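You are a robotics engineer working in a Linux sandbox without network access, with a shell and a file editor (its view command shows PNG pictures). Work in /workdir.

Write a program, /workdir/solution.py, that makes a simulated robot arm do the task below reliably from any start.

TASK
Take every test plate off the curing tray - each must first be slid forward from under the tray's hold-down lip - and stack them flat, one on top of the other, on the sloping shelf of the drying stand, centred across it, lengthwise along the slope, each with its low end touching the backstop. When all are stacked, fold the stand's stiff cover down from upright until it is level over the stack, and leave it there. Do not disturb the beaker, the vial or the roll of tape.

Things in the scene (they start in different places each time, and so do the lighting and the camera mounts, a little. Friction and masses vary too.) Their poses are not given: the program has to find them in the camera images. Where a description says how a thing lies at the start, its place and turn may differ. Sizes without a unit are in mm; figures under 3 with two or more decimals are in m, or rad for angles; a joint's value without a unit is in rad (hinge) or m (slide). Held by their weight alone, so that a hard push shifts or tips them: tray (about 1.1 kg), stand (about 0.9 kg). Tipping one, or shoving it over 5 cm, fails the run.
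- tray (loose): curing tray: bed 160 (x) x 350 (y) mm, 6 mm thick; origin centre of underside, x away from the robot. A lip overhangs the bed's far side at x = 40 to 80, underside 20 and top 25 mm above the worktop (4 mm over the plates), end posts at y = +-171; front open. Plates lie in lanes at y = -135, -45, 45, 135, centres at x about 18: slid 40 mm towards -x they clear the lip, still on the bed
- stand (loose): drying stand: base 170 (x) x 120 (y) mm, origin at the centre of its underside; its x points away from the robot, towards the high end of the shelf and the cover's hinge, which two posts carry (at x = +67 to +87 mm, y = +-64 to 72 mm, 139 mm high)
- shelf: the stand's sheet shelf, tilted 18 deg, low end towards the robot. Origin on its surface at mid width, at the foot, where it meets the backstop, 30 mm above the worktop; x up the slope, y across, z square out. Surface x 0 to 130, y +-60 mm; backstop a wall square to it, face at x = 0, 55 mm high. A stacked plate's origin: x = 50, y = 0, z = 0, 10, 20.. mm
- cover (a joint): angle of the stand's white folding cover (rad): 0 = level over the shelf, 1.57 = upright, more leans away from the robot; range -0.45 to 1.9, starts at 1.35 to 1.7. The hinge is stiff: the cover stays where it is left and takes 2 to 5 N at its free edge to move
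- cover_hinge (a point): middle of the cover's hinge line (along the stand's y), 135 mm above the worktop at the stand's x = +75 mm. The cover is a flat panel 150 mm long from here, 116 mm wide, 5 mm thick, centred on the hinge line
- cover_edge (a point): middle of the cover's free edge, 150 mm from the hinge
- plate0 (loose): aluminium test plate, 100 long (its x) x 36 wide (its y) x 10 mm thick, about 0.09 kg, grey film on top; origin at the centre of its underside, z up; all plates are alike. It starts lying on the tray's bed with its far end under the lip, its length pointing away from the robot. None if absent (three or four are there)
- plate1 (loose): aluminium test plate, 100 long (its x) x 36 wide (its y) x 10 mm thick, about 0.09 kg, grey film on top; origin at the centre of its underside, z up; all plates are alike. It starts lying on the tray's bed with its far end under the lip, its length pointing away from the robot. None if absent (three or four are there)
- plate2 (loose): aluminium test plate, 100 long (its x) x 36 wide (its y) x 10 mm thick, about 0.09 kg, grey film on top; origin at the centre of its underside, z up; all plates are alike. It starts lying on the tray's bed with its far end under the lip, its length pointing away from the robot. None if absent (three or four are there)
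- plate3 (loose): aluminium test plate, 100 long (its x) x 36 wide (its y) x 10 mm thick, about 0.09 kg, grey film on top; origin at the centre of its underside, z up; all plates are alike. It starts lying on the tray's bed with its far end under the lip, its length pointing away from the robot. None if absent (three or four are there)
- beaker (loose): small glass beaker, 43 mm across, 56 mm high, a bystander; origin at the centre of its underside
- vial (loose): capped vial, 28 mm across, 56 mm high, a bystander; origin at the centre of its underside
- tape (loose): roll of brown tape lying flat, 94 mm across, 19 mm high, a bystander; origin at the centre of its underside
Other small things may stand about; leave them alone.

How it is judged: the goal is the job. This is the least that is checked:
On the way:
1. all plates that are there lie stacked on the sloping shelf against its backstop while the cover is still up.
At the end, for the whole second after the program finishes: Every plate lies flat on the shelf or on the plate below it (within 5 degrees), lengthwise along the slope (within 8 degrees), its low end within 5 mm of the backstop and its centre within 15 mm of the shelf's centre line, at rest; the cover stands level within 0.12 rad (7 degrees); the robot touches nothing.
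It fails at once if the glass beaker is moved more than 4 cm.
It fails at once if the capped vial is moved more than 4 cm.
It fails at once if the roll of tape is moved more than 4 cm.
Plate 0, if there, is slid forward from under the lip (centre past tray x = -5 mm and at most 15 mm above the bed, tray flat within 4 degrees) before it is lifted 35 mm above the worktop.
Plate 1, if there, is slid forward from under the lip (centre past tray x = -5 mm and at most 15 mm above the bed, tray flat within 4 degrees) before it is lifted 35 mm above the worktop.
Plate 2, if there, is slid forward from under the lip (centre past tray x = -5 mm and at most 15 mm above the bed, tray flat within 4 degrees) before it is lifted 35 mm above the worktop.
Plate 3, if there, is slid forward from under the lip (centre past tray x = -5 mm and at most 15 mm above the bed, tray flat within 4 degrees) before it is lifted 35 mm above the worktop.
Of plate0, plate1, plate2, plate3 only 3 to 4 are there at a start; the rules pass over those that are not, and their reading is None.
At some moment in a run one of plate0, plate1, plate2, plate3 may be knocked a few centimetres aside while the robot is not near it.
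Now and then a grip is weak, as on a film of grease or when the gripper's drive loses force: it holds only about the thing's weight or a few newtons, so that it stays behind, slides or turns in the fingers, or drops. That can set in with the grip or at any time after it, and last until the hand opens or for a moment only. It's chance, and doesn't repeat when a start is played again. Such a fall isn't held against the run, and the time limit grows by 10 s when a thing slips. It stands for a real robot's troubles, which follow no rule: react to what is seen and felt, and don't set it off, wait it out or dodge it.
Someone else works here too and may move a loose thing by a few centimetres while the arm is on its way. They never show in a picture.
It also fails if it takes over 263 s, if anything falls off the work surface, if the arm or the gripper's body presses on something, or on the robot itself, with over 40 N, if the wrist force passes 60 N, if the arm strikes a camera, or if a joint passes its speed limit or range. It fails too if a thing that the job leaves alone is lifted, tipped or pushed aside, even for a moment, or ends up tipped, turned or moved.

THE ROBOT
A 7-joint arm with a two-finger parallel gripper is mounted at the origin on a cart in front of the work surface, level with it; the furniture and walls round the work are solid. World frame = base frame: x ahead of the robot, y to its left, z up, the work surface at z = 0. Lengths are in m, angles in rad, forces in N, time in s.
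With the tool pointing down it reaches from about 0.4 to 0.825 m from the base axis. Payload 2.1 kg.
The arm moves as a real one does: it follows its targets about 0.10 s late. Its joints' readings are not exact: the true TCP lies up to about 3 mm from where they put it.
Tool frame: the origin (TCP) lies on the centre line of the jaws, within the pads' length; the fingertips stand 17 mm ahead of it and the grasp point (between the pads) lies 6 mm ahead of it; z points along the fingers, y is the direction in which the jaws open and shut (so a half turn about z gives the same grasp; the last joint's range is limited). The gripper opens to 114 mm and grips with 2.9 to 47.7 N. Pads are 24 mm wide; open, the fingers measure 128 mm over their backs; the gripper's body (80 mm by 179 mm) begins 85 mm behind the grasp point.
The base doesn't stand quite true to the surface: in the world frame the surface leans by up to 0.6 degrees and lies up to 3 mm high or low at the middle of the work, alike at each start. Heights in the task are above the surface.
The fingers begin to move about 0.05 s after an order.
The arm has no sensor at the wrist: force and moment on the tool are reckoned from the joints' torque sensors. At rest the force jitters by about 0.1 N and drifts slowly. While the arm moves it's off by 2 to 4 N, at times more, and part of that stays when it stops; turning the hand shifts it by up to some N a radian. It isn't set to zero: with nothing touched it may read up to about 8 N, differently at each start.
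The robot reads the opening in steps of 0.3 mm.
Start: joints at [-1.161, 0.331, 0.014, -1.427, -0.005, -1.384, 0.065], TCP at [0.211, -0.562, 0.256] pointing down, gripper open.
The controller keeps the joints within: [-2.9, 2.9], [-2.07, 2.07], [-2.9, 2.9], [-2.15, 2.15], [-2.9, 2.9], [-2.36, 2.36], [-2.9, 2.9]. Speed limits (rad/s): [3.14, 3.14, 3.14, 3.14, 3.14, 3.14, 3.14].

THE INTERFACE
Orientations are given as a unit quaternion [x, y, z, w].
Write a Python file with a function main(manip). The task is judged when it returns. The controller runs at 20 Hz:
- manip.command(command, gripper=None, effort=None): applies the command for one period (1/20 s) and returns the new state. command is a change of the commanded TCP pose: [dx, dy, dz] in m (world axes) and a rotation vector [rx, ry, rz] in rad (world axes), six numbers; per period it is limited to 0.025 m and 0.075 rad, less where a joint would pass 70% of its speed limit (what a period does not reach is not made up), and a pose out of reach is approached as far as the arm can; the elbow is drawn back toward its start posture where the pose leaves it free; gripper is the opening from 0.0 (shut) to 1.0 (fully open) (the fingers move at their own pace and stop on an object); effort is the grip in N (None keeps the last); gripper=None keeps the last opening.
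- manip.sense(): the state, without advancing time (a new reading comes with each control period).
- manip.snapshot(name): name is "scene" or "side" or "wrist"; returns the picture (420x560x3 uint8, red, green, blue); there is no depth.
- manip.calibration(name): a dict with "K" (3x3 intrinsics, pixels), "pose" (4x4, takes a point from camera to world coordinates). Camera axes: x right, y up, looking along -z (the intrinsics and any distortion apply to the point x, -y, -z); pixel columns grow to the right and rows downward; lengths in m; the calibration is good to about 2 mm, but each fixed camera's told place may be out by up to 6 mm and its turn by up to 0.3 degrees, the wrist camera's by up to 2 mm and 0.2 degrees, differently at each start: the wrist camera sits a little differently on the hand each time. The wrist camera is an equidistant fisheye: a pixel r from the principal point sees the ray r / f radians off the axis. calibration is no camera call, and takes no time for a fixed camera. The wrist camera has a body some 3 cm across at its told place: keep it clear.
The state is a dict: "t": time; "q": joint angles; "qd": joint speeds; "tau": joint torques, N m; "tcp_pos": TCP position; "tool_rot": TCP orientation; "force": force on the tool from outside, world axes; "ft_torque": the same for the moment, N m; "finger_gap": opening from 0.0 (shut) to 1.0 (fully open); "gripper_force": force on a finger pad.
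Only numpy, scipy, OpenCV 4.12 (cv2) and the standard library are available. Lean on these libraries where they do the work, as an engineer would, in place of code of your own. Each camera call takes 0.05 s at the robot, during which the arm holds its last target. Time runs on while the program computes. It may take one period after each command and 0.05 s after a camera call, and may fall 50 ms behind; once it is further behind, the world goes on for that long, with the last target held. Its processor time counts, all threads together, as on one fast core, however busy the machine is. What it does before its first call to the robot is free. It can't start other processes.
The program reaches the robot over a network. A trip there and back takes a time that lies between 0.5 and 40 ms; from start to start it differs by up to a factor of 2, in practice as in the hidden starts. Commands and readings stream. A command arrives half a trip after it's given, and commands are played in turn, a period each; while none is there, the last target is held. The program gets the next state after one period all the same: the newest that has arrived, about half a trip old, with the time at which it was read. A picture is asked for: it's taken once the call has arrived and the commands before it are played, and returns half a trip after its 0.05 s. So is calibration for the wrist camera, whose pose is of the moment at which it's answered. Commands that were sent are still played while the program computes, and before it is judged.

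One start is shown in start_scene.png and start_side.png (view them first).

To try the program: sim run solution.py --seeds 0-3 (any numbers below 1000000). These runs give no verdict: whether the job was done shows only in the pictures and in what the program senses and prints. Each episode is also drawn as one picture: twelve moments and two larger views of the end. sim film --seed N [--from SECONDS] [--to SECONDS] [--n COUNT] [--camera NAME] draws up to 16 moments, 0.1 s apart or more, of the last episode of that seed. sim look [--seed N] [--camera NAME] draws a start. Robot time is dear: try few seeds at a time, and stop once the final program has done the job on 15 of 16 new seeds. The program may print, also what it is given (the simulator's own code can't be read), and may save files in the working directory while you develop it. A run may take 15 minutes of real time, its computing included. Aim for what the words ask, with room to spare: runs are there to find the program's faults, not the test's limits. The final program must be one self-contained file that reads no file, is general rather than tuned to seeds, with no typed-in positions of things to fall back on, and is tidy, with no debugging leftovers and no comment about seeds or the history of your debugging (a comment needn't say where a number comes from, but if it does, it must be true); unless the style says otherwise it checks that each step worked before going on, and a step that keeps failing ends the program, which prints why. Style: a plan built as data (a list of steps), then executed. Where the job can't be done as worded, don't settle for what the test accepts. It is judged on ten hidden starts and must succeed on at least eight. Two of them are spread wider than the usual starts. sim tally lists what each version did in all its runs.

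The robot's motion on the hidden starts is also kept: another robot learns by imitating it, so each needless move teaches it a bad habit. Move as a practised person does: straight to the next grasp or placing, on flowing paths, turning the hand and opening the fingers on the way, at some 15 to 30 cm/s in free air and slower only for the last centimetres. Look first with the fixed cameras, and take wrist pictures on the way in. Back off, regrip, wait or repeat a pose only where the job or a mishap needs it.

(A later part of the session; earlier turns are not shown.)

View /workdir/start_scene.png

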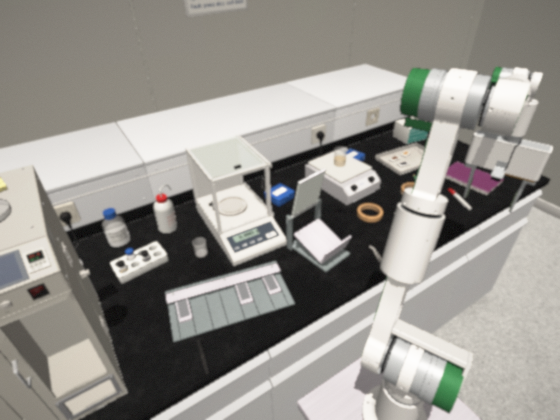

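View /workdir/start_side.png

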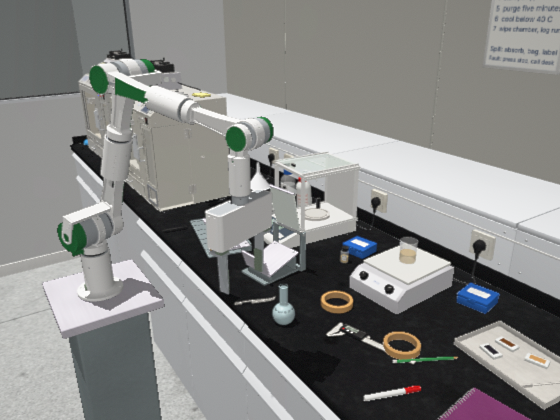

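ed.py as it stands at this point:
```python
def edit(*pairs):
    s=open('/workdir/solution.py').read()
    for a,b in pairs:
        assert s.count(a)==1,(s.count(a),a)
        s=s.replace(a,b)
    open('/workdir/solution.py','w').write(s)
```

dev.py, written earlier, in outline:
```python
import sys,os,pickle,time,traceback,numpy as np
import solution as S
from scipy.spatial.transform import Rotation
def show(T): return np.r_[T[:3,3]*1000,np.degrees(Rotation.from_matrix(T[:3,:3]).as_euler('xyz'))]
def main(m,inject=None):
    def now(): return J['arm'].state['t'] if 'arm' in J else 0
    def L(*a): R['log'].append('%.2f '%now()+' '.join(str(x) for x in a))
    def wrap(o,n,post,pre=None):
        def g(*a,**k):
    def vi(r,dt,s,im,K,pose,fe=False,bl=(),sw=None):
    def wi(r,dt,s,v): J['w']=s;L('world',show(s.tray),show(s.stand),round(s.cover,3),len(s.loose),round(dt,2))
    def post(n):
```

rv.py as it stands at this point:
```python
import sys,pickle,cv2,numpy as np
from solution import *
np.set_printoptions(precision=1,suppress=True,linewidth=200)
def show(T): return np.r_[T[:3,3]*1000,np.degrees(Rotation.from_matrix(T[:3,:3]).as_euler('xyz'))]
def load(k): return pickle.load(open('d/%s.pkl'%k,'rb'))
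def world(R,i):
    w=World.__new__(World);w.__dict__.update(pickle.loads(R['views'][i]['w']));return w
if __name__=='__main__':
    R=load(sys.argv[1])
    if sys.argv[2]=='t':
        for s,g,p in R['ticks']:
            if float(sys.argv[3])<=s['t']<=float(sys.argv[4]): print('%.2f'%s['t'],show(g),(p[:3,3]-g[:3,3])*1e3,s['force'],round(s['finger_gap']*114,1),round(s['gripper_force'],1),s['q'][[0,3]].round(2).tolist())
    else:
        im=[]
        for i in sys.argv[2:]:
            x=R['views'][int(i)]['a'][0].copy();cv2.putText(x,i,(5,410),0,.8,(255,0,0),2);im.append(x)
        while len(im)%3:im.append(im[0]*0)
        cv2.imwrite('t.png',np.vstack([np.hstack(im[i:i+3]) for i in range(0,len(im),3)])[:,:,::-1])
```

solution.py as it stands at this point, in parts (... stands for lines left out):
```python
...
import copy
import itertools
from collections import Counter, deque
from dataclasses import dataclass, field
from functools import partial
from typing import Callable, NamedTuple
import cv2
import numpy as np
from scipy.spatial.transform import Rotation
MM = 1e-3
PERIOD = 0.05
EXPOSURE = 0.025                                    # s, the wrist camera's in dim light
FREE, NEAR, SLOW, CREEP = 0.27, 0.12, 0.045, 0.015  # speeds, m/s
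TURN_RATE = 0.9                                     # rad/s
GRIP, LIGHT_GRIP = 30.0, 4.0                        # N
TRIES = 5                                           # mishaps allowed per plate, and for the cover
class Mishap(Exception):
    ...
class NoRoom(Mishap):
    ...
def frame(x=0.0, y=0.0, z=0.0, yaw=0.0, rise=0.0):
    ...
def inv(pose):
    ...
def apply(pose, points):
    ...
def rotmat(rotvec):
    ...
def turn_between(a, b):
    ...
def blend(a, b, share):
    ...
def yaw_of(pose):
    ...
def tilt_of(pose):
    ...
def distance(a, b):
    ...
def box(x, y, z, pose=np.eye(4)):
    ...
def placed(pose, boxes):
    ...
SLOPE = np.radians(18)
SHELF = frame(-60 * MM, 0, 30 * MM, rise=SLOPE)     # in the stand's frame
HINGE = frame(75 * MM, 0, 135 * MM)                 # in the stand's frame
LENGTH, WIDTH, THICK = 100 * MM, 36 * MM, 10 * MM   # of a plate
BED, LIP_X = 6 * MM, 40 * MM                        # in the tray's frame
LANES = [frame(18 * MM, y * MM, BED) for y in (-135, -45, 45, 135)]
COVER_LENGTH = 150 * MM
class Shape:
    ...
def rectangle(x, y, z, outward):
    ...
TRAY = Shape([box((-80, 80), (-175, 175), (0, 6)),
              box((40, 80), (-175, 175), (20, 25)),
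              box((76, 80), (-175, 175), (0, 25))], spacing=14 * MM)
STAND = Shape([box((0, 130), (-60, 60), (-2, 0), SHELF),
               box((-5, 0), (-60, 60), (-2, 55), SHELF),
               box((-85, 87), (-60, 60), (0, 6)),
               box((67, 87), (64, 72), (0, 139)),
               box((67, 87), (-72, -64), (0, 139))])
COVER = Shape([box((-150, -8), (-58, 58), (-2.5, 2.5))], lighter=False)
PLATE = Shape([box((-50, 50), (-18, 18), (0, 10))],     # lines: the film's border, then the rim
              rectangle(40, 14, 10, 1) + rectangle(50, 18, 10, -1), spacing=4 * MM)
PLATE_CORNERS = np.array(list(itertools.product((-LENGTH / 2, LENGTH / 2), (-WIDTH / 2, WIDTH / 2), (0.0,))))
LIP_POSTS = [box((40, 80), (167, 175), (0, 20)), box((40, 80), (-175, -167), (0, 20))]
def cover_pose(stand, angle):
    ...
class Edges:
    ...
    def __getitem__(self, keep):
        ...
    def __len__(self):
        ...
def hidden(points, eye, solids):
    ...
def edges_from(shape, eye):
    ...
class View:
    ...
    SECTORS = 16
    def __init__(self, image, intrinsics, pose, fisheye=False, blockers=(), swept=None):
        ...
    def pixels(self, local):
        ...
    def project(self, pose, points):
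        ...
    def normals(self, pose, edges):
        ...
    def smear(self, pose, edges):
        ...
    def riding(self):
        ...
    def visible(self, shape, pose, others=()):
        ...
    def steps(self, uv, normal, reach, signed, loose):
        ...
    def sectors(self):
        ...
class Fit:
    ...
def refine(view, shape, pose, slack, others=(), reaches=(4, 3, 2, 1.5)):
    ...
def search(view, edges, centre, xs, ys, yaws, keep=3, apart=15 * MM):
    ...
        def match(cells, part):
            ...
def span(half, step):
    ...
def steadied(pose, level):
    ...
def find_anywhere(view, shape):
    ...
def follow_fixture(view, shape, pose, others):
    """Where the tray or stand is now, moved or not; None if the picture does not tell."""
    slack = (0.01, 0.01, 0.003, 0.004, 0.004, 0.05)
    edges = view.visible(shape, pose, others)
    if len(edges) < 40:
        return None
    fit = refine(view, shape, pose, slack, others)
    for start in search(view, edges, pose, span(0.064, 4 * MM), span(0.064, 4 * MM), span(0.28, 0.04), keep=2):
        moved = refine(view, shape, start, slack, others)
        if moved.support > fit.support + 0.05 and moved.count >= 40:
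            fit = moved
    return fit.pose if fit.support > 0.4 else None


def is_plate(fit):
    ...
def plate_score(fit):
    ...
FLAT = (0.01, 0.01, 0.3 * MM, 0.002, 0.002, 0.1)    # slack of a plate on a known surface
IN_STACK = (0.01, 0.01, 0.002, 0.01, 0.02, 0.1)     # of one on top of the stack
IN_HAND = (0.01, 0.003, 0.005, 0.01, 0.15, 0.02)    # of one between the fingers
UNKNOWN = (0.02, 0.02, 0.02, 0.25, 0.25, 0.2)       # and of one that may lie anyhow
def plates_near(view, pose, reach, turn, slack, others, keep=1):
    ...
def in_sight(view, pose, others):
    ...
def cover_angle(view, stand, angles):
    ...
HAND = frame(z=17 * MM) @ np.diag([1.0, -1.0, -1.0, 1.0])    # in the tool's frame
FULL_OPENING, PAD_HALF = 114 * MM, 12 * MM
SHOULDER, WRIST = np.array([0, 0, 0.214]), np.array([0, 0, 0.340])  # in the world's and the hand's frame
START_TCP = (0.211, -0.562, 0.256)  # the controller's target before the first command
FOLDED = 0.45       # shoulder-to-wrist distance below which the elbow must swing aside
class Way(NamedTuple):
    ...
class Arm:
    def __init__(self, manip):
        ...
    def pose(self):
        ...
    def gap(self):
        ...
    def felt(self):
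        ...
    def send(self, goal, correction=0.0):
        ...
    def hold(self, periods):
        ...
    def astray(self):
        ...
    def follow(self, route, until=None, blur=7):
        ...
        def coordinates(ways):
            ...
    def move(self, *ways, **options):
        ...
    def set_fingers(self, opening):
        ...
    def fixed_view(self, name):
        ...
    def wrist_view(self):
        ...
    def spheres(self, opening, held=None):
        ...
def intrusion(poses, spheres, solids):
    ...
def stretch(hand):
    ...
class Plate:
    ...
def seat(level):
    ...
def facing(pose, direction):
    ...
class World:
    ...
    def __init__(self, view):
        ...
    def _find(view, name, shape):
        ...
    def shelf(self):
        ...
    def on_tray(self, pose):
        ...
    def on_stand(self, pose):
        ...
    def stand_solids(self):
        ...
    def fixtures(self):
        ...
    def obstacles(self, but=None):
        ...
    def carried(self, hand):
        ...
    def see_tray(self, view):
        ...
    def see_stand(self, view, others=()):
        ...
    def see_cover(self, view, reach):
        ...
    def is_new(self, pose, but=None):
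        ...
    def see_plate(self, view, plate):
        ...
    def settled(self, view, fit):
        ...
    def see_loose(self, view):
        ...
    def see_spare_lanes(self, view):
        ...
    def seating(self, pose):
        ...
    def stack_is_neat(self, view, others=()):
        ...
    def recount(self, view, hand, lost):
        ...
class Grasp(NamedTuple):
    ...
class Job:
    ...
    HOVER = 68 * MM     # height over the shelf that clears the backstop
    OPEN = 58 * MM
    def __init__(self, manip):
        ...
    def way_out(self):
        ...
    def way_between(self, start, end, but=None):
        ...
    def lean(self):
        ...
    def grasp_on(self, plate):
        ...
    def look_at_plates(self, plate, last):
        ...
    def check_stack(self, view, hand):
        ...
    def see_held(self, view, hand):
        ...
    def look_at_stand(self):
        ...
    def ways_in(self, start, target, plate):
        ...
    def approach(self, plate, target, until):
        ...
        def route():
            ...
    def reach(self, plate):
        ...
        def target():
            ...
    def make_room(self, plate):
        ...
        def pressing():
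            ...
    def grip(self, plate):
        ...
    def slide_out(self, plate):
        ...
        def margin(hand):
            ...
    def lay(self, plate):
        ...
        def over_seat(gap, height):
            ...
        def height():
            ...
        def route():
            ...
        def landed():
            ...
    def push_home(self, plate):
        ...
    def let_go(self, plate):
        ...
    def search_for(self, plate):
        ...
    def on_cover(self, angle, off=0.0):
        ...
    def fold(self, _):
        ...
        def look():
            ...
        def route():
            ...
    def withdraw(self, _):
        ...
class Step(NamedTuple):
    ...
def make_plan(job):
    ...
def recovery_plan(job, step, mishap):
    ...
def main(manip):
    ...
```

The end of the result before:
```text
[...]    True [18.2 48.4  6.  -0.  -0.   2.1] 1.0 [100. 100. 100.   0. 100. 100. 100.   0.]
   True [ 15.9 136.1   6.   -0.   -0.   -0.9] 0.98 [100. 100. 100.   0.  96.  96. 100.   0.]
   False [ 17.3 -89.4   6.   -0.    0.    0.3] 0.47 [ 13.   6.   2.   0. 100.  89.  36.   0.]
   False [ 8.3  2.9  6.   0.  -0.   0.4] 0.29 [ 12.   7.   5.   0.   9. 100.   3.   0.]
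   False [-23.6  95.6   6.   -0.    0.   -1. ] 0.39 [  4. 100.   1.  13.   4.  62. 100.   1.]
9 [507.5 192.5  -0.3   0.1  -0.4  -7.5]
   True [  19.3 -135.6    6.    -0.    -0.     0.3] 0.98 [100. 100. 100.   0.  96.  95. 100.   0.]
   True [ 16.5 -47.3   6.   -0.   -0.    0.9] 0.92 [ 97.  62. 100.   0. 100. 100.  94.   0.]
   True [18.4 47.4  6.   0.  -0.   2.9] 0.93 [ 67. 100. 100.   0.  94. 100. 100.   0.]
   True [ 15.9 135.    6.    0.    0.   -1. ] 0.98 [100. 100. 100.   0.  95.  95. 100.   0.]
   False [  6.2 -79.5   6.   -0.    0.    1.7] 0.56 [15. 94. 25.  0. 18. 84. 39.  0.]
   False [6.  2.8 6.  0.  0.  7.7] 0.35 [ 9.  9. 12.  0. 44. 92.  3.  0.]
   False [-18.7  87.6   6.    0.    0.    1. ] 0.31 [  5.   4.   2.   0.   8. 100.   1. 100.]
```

```bash
cd /workdir; python3 - <<'E'
from ed import edit
edit(('''    slack = (0.01, 0.01, 0.003, 0.004, 0.004, 0.05)
''','''    slack = (0.01, 0.01, 0.003, 0.005, 0.005, 0.05)
    pose = frame(*pose[:2, 3], np.clip(pose[2, 3], -4 * MM, 4 * MM), yaw_of(pose))
'''))
E
cat > inj.py <<'E'
import sys;sys.path.insert(0,'/workdir');sys.dont_write_bytecode=True
import dev,numpy as np
def make(script):
    def inject(S,J,L):
        st=dict(n=0,cur=None,open=0,done=set());seat0=S.seat
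        lay,push,send,neat=S.Job.lay,S.Job.push_home,S.Arm.send,S.World.stack_is_neat
        def lay2(s,p):
            k=s.world.stacked;st['cur']=script.get(k) if k not in st['done'] else None;st['done'].add(k)
            c=st['cur']
            if c: S.print('INJECT',k,c)
            if c and c[0]=='knock':
                def seat(l):
                    return seat0(l)@S.frame(c[1]*1e-3,c[2]*1e-3,0,c[3]) if sys._getframe(1).f_code.co_name in('over_seat',) else seat0(l)
                S.seat=seat
            try: lay(s,p)
            except S.Mishap: st['cur']=None;raise
            finally: S.seat=seat0
        def push2(s,p):
            c=st['cur'];st['cur']=None
            if c and c[0]=='knock':
                s.arm.set_fingers(s.OPEN);s.world.held=None;s.world.stacked+=1;s.world.loose.remove(p);s.picked_at=None;return
            push(s,p)
        def send2(a,*x,**k):
            c=st['cur']
            if c and c[0]=='drop' and abs(S.apply(S.inv(J['w'].stand),a.pose[:3,3])[1])<c[1]*1e-3: st['cur']=None;st['open']=2
            o=a.opening
            if st['open']: st['open']-=1;a.opening=.040
            send(a,*x,**k);a.opening=o
        lay2.__name__='lay';push2.__name__='push_home'
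        S.Job.lay,S.Job.push_home,S.Arm.send=lay2,push2,send2
    return lambda m:dev.main(m,inject)
E
mk(){ printf "import sys;sys.path.insert(0,'/workdir')\nimport inj\nmain=inj.make($2)\n" > $1.py; }
mk iA "{0:('drop',170),1:('drop',60),2:('drop',20),3:('drop',130)}"
mk iB "{0:('knock',10,30,.3),1:('knock',3,25,0),2:('knock',15,-12,-.3),3:('knock',4,-38,0)}"
sim run iA.py --seeds 10-11 | grep -v drawn; sim run iB.py --seeds 9 | grep -v drawn
```

```text
seed 10: ran (65.21 s, 10.86 s of it while the program computed)
  peaks (forces smoothed over 0.04 s; joint_speed as a share of its limit): {'wrist_N': 8.06, 'joint_speed': 0.61}; upsets: ['plate1 knocked at 17.8 s']
  printed:
    INJECT 0 ('drop', 170)
    6.9 s, lay: the plate fell from the fingers.
    INJECT 1 ('drop', 60)
    18.8 s, lay: the plate has slipped in the fingers.
    25.6 s, reach: a finger landed on something.
    INJECT 2 ('drop', 20)
    29.6 s, push_home: the plate is not seated against the backstop.
    34.6 s, push_home: the plate is not seated against the backstop.
    40.1 s, push_home: the plate is not seated against the backstop.
    51.5 s, push_home: the plate is not seated against the backstop.
    58.4 s, push_home: the plate is not seated against the backstop.
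    63.8 s, lay: the plate sits too far askew in the fingers to be laid.
    Stopped with 2 plates stacked: the next step keeps failing.
    r2041
seed 11: ran (83.12 s, 8.14 s of it while the program computed)
  peaks (forces smoothed over 0.04 s; joint_speed as a share of its limit): {'wrist_N': 12.04, 'joint_speed': 0.74}; upsets: ['plate2 knocked at 22.5 s']
  printed:
    INJECT 0 ('drop', 170)
    6.9 s, lay: the plate has slipped in the fingers.
    INJECT 1 ('drop', 60)
    23.1 s, lay: the plate fell from the fingers.
    27.1 s, lay: the plate met something above its place.
    33.9 s, grip: the fingers closed to 3 mm, not on a plate's width.
    43.4 s, grip: the fingers closed to 2 mm, not on a plate's width.
    45.2 s, reach: the plate is not where it was.
    INJECT 2 ('drop', 20)
    58.6 s, lay: the plate fell from the fingers.
    INJECT 3 ('drop', 130)
    70.6 s, lay: the plate fell from the fingers.
    Done: 4 plates stacked, cover at -0.01 rad.
    r2042
2 run
seed 9: ran (33.82 s, 3.73 s of it while the program computed)
  peaks (forces smoothed over 0.04 s; joint_speed as a share of its limit): {'wrist_N': 31.12, 'joint_speed': 0.73}; upsets: ['stand was moved 22 mm at 2.5 s']
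  printed:
    INJECT 0 ('knock', 10, 30, 0.3)
    INJECT 1 ('knock', 3, 25, 0)
    13.1 s, lay: the stack has been disturbed.
    20.4 s, lay: the plate met something above its place.
    20.4 s, let_go: the hand met something on its way.
    23.6 s, lay: the plate fell from the fingers.
    28.0 s, lay: the plate met something above its place.
    28.1 s, let_go: the hand met something on its way.
    32.5 s, lay: the plate met something above its place.
    Stopped with 0 plates stacked: the next step keeps failing.
    r2100
1 run
```

```bash
cd /workdir; awk '$1>12' d/r2100.txt | grep -v -E "tray True|plate True True" | cut -c1-330 | head -70; python3 rv.py r2100 $(awk '$2=="view" && $1>12{print $3}' d/r2100.txt | head -12)
```

View /workdir/t.png

```text
12.75 view 9
12.75   held [-0.6 -1.5 -4.2  0.1 -5.2 -0.2] 12
12.75   stand True [ 454.2 -202.3   -1.1   -0.1    0.    -9.1] 35
12.75   neat False 8
13.06 view 10
13.06   stand True [ 454.1 -201.7   -1.1    0.1   -0.1   -8.8] 34
13.06   neat False 7
13.06 ## 13.1 s, lay: the stack has been disturbed.
13.06 LET_GO
15.76 SEARCH_FOR
15.82 view 11
15.82   stand False [ 454.1 -201.7   -1.1    0.1   -0.1   -8.8] 0
15.82   recount True 0 [array([524.1, 138.5,   4.9,   0.1,   0.1, -15.7]), array([545.9, 224.7,   5.1,   0.1,   0.1, -15.2]), array([465.8,  55.4,   4.7,   0.1,   0.1, -12.4]), array([530. , 234.2,   0.2,   1.9,   0.5, -14.9])] 607
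15.82 REACH
15.82   grasp [-0.  -0.   4.7 -0.   5.7  0. ] (0.058, np.False_, np.int64(0)) 3
16.89 view 12
16.89   grasp [ 0.   0.   4.7 -0.   5.7 -0. ] (0.058, np.False_, np.int64(0)) 3
17.72 GRIP
18.07   gripped [-0.5  0.  -4.7  0.  -5.6  0. ]
18.07 SLIDE_OUT
18.07 LAY
19.08 view 13
19.08   held [-0.8 -1.4 -5.2  0.  -5.4 -0.3] 7
19.08   stand True [ 454.3 -202.    -1.    -0.1    0.    -8.9] 31
19.70 view 14
19.70   held [-0.6 -1.4 -4.7  0.1 -5.6 -0.3] 8
19.70   stand True [ 453.6 -201.5   -1.2    0.     0.    -9.1] 32
20.35 ## 20.4 s, lay: the plate met something above its place.
20.35 LET_GO
20.45 ## 20.4 s, let_go: the hand met something on its way.
20.45 LET_GO
20.70 SEARCH_FOR
20.77 view 15
20.77   stand True [ 455.3 -202.7   -1.7    0.    -0.1   -9.3] 23
20.77   plate False True [-22.4 -47.4   5.9   0.    0.    1.5] 67
20.77   seating (1, np.False_) [49.7 -3.2  7.5 12.4  3.3  0.8]
20.77   seating (0, np.False_) [52.5 30.5  0.  -0.6 -0.  17.5]
20.77   recount True 0 [array([523.1, 139.9,   4.5,  -0. ,  -0.1, -15.9]), array([544.9, 225.9,   4.6,   0. ,  -0.1, -15.4]), array([529.3, 230.1,   4.6,   0. ,  -0.1, -15.2]), array([ 439.8, -203.5,   50.8,   12.2,  -14.8,   -8.4])] 527
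20.77 REACH
20.77   grasp [-4.  -0.   4.7  0.   5.7  0. ] (0.058, np.False_, np.int64(4)) 4
21.90 view 16
21.90   stand True [ 454.7 -203.2   -1.2    0.     0.    -9.1] 30
21.90   plate True False [  15.4 -305.9   49.5   15.2  -12.8    5.5] 11
21.90   grasp [-8.   0.   4.7  0.   5.7  0. ] (0.048, np.False_, np.int64(14)) 11
22.72 GRIP
22.97   gripped [ 6.3  0.  -4.1  0.  -5.5  0. ]
22.97 SLIDE_OUT
22.97 LAY
23.57 ## 23.6 s, lay: the plate fell from the fingers.
23.57 LET_GO
24.07 SEARCH_FOR
24.12 view 17
24.12   stand True [ 455.  -203.4   -1.9   -0.    -0.1   -9.2] 23
24.12   plate False False [  -5.4 -308.3   85.9   14.9   -7.3    7. ] 71
24.12   seating (0, np.False_) [48.7 -3.1  4.1 14.5  4.1  1.4]
24.12   seating (0, np.False_) [52.7 32.4 -0.  -0.5 -0.5 12.7]
24.12   recount True 0 [array([522.9, 137.4,   4. ,   0. ,  -0.1, -15.8]), array([545.4, 226.1,   4. ,   0. ,  -0.1, -15.4]), array([529.8, 230.3,   4. ,   0. ,  -0.1, -15.3]), array([ 439.6, -204. ,   47. ,   14. ,  -14. ,   -7.7])] 655
24.12 REACH
24.12   grasp [-4.   0.   4.7  0.   5.7 -0. ] (0.048, np.False_, np.int64(10)) 12
25.15 view 18
25.15   stand True [ 454.8 -203.4   -1.6   -0.1    0.    -9.2] 30
25.15   plate True False [  16.  -306.6   50.1   16.3  -14.7    6.2] 7
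25.15   grasp [-4.   0.   6.7  0.   5.7 -0. ] (0.058, np.False_, np.float64(13.940030510698826)) 15
25.97 GRIP
26.32   gripped [ 2.8  0.  -6.4  0.  -5.5  0. ]
26.32 SLIDE_OUT
26.32 LAY
27.38 view 19
27.38   held [ 3.  -1.2 -5.  -0.1 -6.1 -0.1] 12
27.38   stand True [ 455.2 -202.9   -1.6    0.1   -0.    -9.1] 31
```

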